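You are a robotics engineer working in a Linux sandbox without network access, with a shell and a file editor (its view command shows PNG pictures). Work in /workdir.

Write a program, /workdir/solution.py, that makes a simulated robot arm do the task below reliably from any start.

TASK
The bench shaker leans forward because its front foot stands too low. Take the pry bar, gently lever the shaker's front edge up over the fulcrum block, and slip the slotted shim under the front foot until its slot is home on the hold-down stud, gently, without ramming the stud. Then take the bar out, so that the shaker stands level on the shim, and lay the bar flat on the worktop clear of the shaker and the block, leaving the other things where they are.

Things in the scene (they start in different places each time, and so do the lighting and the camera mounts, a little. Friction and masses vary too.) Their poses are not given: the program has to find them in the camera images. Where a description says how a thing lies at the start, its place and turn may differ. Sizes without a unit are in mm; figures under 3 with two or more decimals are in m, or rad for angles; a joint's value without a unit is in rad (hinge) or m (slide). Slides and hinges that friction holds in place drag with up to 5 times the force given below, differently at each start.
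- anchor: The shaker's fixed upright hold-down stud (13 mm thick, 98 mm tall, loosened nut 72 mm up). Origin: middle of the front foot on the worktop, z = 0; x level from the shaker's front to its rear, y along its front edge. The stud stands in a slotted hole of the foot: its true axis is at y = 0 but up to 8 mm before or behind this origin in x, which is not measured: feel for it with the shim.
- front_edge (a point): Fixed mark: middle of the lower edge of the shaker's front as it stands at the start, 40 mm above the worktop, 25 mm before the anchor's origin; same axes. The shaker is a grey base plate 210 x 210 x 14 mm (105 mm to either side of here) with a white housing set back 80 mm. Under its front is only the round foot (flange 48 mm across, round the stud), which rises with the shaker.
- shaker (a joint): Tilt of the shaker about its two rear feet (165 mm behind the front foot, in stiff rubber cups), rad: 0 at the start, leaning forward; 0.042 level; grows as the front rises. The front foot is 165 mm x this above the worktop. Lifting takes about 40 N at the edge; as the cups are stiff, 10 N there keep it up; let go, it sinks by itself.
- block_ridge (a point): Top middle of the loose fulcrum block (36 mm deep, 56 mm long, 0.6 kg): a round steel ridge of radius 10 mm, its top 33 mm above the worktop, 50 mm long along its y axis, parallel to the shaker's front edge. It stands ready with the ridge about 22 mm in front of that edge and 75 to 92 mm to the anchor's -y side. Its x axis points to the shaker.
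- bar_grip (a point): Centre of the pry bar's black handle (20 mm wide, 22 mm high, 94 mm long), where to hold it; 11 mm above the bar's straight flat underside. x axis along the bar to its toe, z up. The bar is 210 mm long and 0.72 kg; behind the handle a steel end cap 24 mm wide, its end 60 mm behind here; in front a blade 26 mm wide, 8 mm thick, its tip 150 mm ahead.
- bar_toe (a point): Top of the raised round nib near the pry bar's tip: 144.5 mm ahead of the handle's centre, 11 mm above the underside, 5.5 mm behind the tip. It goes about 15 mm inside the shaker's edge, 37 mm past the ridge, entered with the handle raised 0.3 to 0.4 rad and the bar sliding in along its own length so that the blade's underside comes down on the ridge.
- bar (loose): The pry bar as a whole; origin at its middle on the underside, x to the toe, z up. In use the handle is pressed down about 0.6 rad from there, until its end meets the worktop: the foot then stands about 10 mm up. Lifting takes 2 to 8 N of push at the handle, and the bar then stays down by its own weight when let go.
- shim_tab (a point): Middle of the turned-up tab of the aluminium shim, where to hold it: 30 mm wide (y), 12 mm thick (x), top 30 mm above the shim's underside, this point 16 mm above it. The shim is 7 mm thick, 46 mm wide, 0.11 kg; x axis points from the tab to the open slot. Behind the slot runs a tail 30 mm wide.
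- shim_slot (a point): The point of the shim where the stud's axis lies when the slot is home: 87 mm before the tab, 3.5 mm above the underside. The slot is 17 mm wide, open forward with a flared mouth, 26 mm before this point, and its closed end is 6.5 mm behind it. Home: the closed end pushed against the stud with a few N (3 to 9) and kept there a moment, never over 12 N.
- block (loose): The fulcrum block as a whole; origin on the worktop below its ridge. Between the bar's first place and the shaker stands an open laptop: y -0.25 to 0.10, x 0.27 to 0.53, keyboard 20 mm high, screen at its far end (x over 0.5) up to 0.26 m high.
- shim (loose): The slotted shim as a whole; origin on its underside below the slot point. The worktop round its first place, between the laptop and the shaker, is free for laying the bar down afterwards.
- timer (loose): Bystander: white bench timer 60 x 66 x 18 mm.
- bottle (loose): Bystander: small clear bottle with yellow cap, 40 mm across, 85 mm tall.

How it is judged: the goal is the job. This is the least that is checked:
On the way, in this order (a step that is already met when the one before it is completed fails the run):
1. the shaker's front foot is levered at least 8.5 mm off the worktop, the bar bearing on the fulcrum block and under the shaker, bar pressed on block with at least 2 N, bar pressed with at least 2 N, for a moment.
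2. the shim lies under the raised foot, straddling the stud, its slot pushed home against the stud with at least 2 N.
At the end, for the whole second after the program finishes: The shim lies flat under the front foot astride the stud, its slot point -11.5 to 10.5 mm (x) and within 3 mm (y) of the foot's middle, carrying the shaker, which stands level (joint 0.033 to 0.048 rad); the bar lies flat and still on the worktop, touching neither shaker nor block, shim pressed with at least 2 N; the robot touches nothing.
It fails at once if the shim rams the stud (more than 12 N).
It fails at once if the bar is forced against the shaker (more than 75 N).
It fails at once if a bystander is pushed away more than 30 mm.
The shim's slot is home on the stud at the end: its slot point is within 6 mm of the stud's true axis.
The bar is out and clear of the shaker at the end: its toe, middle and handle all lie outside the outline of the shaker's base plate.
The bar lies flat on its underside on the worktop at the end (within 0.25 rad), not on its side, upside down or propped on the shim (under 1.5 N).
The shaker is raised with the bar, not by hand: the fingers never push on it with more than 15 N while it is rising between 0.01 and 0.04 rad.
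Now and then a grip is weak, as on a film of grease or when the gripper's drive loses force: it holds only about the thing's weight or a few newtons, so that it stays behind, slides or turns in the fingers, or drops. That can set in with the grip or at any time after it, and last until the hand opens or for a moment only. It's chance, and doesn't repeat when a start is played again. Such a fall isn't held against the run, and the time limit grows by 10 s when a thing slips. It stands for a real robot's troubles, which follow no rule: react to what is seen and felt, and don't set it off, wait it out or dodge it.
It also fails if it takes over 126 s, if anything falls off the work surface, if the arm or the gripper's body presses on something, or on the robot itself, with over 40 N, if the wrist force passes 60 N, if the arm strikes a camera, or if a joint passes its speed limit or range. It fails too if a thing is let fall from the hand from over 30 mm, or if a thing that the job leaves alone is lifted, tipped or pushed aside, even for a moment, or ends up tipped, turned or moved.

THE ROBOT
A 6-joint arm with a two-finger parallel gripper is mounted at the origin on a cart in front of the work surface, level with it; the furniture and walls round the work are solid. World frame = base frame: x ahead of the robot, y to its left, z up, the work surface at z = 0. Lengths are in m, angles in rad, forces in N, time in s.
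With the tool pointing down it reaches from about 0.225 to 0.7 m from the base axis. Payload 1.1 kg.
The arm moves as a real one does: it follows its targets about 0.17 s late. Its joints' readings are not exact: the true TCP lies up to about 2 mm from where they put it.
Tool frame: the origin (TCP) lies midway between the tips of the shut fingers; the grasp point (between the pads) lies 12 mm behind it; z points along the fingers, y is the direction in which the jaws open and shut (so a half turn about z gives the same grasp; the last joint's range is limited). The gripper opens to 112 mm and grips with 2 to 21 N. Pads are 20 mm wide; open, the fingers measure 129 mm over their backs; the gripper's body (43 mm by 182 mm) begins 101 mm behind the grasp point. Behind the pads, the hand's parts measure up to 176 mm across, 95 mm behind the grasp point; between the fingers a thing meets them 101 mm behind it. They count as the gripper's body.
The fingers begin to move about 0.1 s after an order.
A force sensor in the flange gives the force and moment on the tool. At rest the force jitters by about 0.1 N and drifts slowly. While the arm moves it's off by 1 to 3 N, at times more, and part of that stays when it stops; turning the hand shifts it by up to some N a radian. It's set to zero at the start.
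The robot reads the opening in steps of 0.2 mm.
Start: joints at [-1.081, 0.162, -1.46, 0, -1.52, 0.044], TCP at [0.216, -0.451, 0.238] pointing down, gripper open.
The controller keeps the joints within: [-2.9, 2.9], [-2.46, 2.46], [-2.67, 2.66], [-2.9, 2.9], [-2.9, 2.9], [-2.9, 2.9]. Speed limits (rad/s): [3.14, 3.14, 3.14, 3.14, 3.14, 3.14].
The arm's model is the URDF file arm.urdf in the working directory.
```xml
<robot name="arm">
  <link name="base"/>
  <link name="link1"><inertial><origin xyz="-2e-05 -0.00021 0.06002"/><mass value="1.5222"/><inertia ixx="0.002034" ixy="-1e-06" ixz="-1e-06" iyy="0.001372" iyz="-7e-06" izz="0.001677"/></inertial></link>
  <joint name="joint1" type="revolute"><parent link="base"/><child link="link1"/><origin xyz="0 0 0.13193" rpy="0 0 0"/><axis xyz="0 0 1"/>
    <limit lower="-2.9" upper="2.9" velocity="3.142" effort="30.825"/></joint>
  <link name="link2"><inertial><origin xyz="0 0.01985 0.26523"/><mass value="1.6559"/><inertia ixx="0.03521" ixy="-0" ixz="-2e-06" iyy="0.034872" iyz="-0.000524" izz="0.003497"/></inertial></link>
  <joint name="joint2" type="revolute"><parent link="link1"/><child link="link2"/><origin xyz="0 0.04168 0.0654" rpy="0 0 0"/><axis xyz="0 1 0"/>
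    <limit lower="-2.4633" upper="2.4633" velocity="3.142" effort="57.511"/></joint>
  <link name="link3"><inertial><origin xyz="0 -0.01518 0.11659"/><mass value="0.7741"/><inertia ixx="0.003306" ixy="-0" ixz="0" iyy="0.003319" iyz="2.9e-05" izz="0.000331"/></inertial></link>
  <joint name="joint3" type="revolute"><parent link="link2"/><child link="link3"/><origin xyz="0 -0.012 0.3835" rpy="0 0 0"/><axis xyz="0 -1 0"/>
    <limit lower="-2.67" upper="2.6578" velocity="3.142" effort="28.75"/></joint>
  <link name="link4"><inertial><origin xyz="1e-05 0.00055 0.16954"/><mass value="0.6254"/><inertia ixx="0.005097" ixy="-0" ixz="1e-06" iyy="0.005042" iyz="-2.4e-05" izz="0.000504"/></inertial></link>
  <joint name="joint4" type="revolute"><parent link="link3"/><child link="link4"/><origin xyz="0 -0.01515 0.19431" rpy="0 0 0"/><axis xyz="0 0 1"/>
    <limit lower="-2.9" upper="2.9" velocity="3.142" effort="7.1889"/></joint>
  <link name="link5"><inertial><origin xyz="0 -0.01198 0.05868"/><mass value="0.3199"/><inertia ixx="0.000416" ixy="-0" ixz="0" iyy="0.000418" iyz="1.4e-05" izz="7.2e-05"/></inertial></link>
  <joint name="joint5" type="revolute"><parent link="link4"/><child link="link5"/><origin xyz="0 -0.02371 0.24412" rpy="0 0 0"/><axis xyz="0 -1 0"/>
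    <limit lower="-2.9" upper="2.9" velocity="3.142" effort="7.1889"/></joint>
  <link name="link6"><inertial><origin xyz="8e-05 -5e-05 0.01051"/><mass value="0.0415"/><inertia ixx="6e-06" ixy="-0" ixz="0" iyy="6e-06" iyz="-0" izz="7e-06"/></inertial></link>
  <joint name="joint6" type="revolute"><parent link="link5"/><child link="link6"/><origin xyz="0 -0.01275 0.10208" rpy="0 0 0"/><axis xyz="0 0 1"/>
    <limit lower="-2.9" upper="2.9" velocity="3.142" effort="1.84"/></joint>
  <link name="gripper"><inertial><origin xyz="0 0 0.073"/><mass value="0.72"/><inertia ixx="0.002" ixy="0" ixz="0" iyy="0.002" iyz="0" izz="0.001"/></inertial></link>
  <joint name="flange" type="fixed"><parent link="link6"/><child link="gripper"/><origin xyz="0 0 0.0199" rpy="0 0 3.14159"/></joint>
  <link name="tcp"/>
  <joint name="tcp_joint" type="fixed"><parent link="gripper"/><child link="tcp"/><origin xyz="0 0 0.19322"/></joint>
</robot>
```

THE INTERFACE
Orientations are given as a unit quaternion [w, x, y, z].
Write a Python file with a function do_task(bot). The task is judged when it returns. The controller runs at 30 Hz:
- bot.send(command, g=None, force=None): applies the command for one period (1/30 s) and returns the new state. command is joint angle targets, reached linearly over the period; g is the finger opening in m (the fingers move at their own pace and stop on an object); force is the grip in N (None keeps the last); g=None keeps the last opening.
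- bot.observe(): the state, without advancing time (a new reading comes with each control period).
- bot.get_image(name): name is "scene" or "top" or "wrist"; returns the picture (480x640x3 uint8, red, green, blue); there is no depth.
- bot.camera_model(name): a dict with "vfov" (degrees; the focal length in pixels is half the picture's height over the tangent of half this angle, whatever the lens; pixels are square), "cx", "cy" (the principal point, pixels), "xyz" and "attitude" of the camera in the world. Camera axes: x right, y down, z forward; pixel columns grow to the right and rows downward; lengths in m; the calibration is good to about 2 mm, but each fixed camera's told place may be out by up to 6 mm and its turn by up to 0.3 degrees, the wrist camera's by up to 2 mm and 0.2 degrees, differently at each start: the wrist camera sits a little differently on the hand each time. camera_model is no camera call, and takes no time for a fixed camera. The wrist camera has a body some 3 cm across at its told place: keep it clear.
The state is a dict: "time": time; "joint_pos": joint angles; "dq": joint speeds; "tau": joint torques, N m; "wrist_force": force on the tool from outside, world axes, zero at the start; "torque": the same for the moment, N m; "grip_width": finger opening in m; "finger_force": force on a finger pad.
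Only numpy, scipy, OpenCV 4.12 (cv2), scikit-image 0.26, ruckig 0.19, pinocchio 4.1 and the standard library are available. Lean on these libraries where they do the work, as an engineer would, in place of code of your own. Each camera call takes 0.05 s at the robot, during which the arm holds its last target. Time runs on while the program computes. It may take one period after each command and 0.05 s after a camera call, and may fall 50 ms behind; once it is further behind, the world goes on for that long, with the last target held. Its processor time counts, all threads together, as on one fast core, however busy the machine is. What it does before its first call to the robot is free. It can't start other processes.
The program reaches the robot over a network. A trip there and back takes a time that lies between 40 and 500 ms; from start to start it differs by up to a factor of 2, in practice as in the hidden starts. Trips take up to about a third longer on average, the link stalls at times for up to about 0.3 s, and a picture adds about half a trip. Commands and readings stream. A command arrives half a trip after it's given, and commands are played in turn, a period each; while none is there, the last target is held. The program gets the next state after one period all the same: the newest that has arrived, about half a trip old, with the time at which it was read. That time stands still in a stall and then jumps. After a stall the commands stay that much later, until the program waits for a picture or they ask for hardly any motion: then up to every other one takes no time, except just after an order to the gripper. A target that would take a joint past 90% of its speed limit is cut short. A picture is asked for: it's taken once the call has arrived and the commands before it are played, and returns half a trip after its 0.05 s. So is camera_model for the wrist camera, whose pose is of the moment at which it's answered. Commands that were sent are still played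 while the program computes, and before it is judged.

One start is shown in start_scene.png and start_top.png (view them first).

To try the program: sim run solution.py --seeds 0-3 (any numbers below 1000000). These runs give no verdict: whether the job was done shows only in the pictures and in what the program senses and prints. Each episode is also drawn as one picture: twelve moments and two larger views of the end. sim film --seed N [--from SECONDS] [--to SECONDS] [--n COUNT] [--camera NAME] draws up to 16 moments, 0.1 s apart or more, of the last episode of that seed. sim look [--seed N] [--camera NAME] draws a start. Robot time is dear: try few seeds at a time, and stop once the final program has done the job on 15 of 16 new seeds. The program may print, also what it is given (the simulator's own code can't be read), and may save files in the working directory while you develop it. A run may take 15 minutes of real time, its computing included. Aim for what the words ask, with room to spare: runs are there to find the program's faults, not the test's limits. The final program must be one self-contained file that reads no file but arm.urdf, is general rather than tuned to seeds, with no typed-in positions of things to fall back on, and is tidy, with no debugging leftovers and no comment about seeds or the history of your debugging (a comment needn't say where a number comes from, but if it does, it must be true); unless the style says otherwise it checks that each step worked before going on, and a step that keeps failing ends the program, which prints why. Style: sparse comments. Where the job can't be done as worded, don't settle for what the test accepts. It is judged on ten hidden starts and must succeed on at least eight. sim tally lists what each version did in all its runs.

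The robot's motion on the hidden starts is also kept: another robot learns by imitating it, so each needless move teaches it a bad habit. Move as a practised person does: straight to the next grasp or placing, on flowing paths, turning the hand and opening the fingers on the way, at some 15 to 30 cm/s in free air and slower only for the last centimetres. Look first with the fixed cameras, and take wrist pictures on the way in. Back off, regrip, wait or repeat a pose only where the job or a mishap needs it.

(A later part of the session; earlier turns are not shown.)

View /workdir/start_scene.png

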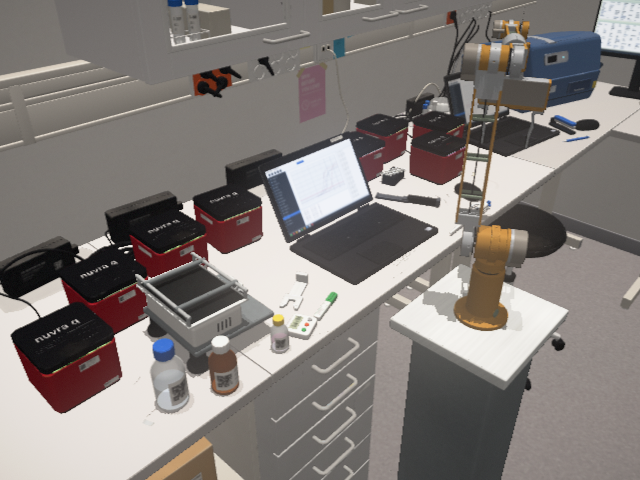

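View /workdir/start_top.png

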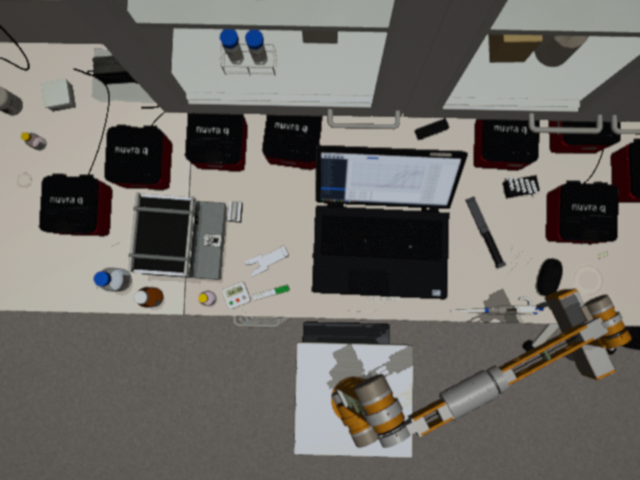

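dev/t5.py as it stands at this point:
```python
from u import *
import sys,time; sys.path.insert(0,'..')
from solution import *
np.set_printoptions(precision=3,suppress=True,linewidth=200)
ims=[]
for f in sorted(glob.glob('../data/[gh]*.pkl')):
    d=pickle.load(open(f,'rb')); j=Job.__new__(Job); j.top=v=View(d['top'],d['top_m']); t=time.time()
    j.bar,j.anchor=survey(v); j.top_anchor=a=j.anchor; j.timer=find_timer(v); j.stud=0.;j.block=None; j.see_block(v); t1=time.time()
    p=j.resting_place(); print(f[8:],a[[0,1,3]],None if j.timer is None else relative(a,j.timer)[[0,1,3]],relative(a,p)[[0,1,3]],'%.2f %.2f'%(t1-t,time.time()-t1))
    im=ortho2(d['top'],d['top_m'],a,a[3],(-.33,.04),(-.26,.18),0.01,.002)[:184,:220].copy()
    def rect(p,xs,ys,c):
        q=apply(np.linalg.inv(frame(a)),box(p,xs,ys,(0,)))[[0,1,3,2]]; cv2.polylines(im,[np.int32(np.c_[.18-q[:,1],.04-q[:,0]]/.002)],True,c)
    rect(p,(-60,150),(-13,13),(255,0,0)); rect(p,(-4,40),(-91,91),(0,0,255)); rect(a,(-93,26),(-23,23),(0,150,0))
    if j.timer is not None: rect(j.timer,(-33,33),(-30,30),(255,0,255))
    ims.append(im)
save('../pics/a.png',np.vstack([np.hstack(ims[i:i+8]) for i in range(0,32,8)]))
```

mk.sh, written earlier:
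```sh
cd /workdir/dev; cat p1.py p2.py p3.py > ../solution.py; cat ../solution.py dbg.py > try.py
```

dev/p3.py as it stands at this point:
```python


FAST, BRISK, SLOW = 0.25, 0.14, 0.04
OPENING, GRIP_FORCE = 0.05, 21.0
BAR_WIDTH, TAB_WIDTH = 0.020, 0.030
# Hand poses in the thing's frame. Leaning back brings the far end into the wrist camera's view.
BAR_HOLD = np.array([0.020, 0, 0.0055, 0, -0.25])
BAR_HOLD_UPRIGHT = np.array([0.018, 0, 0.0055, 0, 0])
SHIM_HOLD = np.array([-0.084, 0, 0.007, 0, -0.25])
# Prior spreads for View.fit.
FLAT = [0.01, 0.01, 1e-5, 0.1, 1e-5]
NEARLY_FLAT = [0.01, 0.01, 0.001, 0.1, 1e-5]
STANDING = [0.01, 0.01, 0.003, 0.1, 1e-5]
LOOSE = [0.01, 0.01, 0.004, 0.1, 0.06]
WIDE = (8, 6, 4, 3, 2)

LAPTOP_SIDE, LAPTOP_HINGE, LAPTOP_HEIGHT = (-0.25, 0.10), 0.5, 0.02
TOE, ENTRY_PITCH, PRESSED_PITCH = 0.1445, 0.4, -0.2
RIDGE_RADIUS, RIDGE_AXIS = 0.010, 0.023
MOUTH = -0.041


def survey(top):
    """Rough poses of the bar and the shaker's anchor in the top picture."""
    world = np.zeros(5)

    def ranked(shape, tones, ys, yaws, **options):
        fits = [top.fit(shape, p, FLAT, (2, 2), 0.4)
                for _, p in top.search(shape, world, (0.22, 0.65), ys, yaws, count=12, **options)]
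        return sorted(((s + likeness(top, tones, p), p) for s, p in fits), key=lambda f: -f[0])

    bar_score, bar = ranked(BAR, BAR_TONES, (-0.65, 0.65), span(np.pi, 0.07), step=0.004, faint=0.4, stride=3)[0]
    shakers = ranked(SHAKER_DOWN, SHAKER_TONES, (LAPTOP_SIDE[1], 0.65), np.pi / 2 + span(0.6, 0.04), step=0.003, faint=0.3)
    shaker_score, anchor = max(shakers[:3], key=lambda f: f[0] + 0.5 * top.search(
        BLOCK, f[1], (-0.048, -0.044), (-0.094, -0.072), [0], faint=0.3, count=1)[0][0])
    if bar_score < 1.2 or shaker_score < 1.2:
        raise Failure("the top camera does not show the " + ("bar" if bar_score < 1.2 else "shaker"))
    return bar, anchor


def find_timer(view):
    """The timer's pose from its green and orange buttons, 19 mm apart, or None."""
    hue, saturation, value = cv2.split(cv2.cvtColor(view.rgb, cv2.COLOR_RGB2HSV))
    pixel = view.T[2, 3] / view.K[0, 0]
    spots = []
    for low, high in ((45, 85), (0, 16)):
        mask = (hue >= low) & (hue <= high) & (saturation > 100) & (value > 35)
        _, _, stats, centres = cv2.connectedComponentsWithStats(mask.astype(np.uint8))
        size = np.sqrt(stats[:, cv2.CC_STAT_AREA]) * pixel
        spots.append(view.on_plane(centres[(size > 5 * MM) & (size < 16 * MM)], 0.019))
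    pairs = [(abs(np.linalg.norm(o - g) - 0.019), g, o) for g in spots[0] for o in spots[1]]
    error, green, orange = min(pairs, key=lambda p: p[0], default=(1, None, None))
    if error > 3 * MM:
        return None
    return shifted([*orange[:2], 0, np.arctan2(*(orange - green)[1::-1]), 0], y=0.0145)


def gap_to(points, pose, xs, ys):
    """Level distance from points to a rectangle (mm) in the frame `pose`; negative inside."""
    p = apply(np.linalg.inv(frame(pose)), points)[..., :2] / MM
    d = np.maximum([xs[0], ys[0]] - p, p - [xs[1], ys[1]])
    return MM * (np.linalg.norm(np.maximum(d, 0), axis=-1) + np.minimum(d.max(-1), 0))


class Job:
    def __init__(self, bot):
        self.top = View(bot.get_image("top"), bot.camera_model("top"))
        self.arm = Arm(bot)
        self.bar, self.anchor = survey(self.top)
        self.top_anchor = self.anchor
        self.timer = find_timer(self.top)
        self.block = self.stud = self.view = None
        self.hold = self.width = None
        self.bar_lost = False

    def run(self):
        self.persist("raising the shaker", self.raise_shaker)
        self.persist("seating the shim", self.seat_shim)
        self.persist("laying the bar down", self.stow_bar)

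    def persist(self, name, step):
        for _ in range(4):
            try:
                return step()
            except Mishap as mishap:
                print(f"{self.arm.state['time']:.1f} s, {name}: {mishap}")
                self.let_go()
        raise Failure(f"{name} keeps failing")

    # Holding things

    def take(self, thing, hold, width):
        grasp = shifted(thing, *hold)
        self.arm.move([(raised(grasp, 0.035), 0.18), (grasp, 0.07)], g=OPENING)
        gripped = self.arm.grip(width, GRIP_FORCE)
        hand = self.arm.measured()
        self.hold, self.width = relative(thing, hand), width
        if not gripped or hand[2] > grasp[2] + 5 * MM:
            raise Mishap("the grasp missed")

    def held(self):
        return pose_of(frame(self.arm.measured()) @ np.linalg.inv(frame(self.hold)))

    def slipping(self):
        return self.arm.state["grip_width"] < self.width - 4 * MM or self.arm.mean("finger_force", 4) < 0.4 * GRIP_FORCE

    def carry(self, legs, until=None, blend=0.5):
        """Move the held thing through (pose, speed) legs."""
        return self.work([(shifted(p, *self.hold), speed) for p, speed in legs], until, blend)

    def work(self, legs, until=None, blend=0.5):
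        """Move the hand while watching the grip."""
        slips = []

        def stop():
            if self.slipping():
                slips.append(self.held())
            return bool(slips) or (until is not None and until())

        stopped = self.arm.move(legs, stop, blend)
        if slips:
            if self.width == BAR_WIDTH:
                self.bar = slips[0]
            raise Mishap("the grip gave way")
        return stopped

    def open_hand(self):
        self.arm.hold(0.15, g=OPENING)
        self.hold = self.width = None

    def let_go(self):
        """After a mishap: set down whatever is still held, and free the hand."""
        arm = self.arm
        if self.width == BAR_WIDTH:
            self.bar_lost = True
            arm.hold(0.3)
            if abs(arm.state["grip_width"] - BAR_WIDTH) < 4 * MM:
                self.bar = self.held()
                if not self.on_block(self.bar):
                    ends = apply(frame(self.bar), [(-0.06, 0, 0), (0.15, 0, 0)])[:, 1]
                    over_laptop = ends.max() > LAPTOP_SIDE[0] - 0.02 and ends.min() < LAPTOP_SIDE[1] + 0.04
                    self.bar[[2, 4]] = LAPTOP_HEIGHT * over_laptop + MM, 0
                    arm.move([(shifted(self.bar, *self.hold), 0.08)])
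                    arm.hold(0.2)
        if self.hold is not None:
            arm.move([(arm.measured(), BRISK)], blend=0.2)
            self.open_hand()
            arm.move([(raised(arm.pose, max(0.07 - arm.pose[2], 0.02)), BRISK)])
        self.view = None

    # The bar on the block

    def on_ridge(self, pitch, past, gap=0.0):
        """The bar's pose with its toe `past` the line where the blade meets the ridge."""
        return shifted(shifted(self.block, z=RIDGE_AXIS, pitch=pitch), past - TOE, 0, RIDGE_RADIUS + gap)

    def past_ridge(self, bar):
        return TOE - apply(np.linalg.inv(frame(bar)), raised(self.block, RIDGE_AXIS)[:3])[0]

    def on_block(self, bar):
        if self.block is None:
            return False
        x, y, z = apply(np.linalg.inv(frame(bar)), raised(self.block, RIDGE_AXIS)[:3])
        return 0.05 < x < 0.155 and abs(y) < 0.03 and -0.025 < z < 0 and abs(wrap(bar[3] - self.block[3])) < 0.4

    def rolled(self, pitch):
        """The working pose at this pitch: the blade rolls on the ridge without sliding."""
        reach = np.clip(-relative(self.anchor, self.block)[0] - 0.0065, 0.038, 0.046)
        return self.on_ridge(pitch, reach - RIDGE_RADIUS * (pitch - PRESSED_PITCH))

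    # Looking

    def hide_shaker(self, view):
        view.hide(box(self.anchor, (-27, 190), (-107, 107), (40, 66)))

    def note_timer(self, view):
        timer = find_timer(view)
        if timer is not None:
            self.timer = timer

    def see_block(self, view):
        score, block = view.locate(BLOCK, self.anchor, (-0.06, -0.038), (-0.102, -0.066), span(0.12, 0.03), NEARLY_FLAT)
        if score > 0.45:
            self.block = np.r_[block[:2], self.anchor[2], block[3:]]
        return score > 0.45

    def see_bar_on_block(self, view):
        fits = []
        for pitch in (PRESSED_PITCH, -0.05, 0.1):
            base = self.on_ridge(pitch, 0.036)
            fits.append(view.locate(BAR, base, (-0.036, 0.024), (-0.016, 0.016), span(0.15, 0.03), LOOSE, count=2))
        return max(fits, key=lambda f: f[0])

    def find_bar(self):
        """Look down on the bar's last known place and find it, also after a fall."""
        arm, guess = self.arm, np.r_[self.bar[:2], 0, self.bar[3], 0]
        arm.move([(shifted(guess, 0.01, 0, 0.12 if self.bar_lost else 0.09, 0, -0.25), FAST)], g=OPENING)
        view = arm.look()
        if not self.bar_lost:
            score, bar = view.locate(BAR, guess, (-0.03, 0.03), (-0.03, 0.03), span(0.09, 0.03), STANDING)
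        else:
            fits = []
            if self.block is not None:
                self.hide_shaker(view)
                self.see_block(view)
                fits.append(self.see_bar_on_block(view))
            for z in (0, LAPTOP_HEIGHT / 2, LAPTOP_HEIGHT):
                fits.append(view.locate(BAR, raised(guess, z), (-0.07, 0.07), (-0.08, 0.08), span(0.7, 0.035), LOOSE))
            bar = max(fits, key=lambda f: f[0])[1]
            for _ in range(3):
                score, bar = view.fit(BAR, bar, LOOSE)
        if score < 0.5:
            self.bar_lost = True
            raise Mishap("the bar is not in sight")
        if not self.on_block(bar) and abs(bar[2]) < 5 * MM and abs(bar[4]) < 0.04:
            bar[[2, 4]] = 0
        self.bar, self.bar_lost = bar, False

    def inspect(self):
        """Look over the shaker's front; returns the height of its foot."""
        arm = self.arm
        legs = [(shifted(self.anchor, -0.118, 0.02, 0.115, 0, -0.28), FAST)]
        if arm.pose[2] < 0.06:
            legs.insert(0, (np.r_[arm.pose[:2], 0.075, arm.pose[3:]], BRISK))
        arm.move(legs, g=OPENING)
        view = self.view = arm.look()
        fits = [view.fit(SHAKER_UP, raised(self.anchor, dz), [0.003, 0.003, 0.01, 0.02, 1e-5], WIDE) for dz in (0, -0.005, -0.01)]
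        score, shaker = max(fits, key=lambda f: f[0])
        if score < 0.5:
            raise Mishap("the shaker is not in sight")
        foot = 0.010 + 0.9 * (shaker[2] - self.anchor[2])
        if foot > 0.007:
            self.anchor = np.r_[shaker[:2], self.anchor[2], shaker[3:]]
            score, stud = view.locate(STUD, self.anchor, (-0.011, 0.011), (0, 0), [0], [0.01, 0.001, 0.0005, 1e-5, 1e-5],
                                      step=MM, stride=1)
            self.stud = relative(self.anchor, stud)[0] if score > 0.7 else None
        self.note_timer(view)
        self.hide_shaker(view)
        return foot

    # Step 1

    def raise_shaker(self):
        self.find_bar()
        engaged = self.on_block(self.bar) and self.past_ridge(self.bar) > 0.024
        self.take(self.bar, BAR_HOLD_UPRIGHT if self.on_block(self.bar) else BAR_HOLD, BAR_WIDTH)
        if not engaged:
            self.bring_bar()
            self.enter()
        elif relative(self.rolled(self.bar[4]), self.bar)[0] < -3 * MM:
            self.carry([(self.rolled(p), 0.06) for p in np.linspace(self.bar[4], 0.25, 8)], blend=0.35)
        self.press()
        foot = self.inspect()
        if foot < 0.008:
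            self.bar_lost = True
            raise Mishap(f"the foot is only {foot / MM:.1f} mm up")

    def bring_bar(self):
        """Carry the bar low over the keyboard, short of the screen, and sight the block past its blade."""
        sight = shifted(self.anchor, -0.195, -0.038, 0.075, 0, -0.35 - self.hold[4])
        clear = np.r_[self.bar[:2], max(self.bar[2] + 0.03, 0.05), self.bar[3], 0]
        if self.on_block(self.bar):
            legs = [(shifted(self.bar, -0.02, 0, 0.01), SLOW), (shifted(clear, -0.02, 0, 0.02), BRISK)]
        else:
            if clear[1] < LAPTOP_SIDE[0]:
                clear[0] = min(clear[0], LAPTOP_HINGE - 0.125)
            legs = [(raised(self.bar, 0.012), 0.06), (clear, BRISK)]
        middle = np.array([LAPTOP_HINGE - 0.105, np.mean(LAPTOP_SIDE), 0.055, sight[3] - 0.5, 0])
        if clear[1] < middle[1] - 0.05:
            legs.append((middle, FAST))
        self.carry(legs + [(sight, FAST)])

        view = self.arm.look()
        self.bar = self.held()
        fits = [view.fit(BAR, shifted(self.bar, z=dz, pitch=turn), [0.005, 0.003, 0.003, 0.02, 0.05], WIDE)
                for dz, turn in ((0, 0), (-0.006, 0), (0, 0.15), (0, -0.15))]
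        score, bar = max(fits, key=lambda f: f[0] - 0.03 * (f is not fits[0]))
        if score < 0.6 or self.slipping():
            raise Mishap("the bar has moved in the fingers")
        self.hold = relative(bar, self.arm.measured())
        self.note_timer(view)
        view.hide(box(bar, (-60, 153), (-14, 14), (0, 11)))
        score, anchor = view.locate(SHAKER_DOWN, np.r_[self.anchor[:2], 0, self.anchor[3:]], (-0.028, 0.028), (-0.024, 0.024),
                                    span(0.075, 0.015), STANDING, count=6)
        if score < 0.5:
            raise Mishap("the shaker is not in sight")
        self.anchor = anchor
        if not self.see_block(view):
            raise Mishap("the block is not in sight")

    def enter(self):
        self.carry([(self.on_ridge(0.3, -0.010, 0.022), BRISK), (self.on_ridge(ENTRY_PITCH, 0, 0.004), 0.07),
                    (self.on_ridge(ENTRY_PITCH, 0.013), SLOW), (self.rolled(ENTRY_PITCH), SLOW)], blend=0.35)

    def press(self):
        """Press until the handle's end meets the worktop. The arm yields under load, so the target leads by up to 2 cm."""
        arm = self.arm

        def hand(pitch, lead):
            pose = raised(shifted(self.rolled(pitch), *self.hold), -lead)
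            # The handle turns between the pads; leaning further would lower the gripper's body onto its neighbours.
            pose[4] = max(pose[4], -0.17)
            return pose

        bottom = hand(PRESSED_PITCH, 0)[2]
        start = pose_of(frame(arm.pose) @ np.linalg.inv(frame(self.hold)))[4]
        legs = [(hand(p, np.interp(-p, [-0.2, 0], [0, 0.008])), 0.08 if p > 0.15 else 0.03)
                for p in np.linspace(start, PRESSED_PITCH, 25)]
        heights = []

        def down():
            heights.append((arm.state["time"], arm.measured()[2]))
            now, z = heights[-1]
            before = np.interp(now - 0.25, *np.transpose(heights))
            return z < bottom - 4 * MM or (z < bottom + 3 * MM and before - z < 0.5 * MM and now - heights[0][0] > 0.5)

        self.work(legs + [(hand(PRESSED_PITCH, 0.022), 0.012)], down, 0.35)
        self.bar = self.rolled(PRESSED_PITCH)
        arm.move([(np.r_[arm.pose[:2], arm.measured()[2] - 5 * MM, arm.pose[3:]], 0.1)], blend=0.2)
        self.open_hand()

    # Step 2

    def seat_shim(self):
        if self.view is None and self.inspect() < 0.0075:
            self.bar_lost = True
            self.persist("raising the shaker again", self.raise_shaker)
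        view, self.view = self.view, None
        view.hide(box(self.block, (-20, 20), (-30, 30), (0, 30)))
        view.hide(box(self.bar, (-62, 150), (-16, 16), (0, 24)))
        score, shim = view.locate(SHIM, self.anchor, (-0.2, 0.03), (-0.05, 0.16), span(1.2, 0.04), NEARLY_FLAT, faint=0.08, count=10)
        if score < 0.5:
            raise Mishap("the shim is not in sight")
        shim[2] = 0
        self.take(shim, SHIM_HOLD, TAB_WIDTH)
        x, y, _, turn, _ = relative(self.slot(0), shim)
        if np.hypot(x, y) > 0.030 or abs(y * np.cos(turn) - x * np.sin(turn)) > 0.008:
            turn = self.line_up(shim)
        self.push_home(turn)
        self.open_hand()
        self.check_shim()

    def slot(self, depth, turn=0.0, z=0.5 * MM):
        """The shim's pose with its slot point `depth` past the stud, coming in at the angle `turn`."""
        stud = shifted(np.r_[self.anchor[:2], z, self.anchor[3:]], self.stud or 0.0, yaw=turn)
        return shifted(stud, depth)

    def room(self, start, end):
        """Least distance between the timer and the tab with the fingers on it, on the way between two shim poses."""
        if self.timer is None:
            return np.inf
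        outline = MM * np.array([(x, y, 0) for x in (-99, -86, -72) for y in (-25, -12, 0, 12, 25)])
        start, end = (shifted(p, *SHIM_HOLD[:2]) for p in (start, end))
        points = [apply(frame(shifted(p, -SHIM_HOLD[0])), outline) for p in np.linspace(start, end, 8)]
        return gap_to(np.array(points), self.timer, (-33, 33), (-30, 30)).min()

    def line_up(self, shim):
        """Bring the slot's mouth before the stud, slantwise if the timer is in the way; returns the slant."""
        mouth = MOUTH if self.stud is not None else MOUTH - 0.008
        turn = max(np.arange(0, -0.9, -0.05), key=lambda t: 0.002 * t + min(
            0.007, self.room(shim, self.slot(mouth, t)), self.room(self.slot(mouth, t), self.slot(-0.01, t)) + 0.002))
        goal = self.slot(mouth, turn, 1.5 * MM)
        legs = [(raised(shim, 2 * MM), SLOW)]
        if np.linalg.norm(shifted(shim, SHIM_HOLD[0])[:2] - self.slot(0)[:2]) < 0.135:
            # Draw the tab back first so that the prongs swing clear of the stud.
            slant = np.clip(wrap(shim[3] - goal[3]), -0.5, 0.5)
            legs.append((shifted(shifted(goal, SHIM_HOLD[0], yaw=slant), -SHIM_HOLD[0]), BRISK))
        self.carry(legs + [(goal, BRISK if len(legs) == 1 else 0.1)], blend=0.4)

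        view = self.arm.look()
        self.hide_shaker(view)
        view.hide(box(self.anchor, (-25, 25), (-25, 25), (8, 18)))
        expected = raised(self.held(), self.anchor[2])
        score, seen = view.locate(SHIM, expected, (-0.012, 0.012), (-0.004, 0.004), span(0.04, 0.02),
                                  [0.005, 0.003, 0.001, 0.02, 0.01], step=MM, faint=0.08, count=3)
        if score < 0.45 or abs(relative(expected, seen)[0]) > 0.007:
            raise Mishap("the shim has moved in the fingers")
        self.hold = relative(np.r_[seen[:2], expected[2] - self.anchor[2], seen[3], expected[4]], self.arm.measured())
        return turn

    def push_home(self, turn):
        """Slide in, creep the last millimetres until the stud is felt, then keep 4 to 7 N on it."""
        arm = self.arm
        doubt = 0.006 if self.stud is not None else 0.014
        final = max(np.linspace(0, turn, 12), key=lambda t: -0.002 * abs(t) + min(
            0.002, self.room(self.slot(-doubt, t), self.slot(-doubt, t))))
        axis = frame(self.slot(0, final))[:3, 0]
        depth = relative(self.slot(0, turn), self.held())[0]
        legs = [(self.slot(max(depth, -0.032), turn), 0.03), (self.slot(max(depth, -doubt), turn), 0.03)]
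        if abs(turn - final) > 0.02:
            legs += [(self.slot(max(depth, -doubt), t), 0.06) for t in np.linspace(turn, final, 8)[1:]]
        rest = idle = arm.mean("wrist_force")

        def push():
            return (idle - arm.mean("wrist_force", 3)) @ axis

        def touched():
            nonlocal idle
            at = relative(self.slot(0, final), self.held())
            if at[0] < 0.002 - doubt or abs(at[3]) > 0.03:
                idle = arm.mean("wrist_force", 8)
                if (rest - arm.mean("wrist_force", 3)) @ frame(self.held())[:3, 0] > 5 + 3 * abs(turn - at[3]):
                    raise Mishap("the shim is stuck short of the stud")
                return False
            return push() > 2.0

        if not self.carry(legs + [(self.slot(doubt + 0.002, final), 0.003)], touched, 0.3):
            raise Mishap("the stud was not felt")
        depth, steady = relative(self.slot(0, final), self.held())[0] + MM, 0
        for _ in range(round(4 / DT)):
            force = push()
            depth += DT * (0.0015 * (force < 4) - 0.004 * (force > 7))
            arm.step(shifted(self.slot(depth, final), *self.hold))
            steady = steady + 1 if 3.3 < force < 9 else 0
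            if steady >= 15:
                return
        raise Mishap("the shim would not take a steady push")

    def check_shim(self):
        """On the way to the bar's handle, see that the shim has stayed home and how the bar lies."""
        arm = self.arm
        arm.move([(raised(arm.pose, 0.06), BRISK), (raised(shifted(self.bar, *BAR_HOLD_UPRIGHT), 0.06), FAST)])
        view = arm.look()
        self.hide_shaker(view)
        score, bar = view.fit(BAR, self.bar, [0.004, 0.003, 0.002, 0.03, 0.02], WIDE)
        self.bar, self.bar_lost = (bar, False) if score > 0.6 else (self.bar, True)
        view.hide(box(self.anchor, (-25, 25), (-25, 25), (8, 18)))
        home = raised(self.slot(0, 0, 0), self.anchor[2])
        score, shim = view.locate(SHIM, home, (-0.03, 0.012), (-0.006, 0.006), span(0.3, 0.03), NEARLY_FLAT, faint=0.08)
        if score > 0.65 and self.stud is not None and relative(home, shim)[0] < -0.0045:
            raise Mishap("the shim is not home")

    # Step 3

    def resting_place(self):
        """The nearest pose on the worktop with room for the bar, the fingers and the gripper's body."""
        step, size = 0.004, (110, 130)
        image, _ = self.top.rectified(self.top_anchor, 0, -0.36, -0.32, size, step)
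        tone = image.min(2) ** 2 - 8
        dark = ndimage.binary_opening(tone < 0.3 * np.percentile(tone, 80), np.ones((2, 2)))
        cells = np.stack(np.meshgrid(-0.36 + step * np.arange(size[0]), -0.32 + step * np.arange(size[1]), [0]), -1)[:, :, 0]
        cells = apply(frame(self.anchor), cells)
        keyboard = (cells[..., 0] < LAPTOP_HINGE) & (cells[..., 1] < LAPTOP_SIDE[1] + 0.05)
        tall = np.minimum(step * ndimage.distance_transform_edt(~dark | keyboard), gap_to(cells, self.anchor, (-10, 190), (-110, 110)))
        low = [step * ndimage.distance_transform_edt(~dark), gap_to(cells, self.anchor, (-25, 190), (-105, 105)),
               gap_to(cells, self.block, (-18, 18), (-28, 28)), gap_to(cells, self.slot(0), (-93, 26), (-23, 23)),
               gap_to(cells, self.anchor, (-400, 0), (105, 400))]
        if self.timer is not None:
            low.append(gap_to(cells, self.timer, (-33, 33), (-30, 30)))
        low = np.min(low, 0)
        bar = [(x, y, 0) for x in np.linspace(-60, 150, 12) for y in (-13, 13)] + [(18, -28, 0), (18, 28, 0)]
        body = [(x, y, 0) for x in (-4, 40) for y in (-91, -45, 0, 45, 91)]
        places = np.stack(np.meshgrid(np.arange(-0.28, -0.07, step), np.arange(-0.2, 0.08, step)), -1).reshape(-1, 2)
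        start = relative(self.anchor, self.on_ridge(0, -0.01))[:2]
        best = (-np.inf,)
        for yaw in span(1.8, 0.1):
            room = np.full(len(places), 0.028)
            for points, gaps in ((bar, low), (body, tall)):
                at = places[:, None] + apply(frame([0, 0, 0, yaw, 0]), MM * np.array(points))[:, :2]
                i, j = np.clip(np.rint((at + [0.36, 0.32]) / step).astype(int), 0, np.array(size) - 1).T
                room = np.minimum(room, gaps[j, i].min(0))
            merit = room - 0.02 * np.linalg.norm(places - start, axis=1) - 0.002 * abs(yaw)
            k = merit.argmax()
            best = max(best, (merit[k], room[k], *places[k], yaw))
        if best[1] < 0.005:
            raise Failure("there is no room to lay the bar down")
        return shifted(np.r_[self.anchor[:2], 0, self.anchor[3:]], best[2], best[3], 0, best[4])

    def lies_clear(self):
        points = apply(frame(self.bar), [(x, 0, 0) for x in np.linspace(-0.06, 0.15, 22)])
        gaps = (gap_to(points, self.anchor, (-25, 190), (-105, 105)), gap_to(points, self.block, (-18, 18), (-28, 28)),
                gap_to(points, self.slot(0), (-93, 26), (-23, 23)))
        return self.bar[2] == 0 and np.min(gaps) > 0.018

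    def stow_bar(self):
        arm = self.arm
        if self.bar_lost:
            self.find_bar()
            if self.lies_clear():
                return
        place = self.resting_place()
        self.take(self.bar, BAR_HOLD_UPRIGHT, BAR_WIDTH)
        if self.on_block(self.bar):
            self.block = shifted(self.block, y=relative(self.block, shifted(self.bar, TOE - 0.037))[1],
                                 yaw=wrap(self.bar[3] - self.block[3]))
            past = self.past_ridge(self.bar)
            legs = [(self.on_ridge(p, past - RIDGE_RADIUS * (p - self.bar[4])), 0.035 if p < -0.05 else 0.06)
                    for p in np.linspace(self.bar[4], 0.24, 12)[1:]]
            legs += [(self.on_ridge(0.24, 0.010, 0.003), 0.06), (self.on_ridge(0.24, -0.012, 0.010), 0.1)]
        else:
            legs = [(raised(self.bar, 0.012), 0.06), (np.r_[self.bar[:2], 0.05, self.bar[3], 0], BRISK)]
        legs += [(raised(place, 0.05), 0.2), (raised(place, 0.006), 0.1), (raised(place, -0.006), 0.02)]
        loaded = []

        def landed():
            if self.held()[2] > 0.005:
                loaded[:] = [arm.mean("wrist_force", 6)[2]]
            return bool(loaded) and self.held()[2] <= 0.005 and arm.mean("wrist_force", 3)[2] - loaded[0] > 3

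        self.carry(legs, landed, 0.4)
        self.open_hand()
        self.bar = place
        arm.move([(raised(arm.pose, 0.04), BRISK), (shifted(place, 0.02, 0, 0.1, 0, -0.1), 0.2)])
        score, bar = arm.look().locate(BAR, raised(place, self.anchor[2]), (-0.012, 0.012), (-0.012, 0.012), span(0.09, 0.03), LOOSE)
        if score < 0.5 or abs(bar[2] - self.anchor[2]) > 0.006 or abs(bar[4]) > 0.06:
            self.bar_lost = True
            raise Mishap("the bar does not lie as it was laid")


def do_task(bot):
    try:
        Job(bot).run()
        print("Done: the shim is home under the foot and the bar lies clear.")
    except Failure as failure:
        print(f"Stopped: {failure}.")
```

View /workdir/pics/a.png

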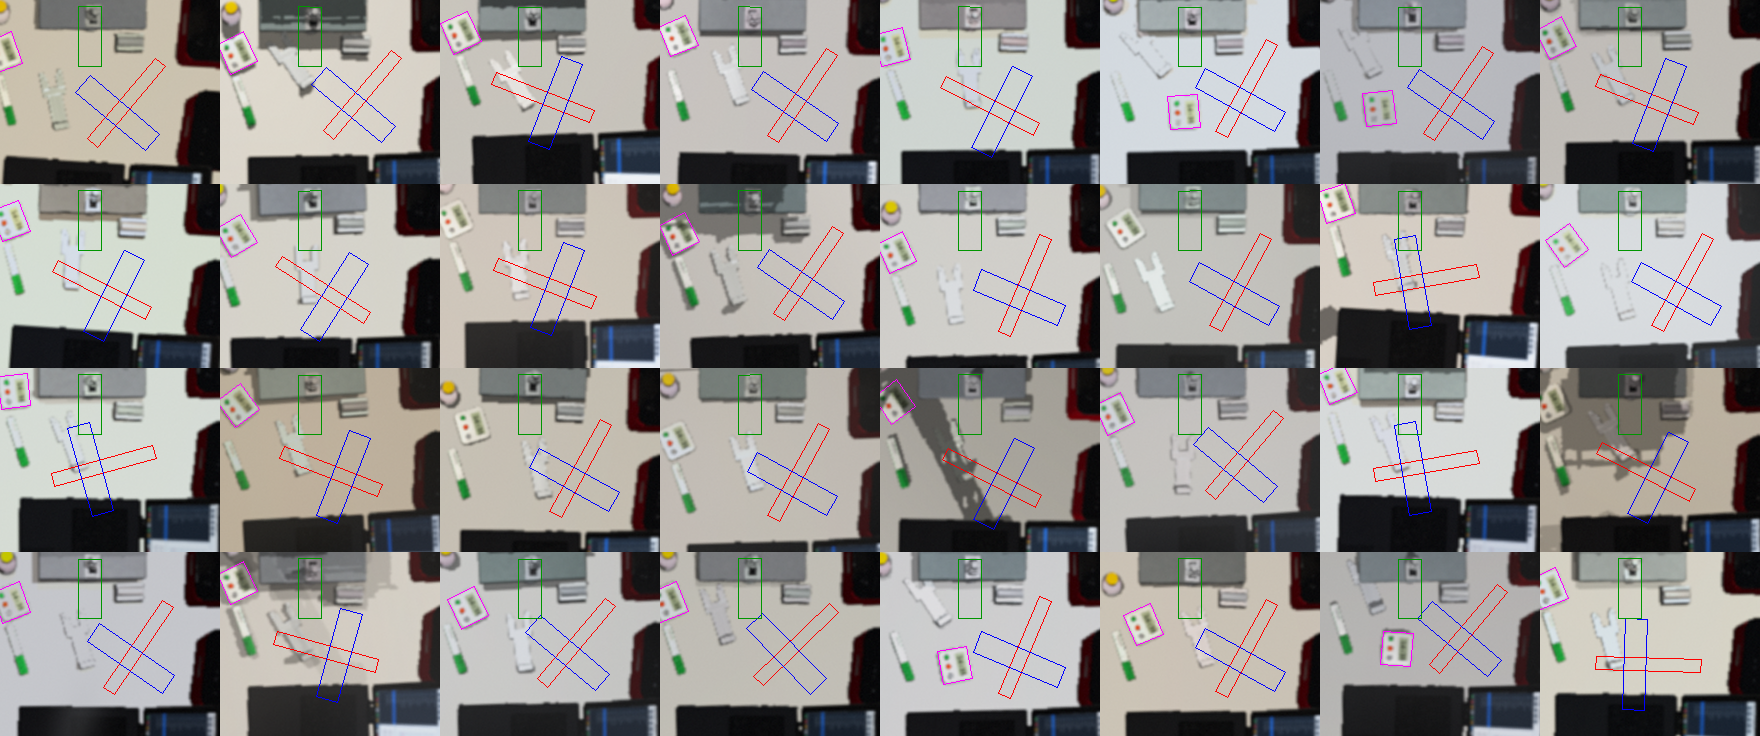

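```bash
cd /workdir/dev; sed -i 's/(saturation > 100)/(saturation > 80)/; s/np.arange(-0.28, -0.07, step), np.arange(-0.2, 0.08, step)/np.arange(-0.28, -0.07, 0.006), np.arange(-0.2, 0.08, 0.006)/; s/np.full(len(places), 0.028)/np.full(len(places), 0.024)/' p3.py; sh mk.sh; python3 t5.py | grep -c None; cd ..; sim run dev/try.py --seeds 1;  sim run dev/try.py --seeds 5;  sim run dev/try.py --seeds 30
```

```text
0
seed 1: ran (42.74 s, 0.5 s of it while the program computed)
  peaks (forces smoothed over 0.04 s; joint_speed as a share of its limit): {'wrist_N': 26.61, 'joint_speed': 0.41}
  printed:
    19.4 s, seating the shim: the grip gave way
    Done: the shim is home under the foot and the bar lies clear.
    data/r1783.pkl foot=10.2 stud=-1.6 turn=0.0 home=[ 0.8252  0.021  -0.1725]
    1bar:0.89 2bar:0.92 2shak:0.96 2bloc:0.91 3shak:0.88 3stud:0.91 3shim:0.92 4shak:0.85 4stud:0.90 4shim:0.89 5shim:0.91 6bar:0.89 6shim:0.85 7bar:0.94
seed 1 drawn, picture: /workdir/pics/film_37_1.png
1 run
seed 5: ran (40.04 s, 0.49 s of it while the program computed)
  peaks (forces smoothed over 0.04 s; joint_speed as a share of its limit): {'wrist_N': 27.12, 'joint_speed': 0.3}
  printed:
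    Done: the shim is home under the foot and the bar lies clear.
    data/r1803.pkl foot=10.2 stud=-6.6 turn=0.0 home=[ 0.4713 -1.2907 -2.2848]
    1bar:0.81 2bar:0.96 2shak:0.97 2bloc:0.90 3shak:0.88 3stud:0.96 3shim:0.86 4shim:0.91 5bar:0.43 5shim:0.79 6bloc:0.52 6bar:0.93 7bar:0.93
seed 5 drawn, picture: /workdir/pics/film_38_5.png
1 run
seed 30: ran (41.68 s, 0.44 s of it while the program computed)
  peaks (forces smoothed over 0.04 s; joint_speed as a share of its limit): {'wrist_N': 26.81, 'joint_speed': 0.41}
  printed:
    Done: the shim is home under the foot and the bar lies clear.
    data/r1823.pkl foot=9.6 stud=4.8 turn=-0.7 home=[ 0.7382 -0.6484 -1.6507]
    1bar:0.88 2bar:0.96 2shak:0.93 2bloc:0.93 3shak:0.87 3stud:0.91 3shim:0.72 4shim:0.81 5bar:0.92 5shim:0.85 6bar:0.93
seed 30 drawn, picture: /workdir/pics/film_39_30.png
1 run
```

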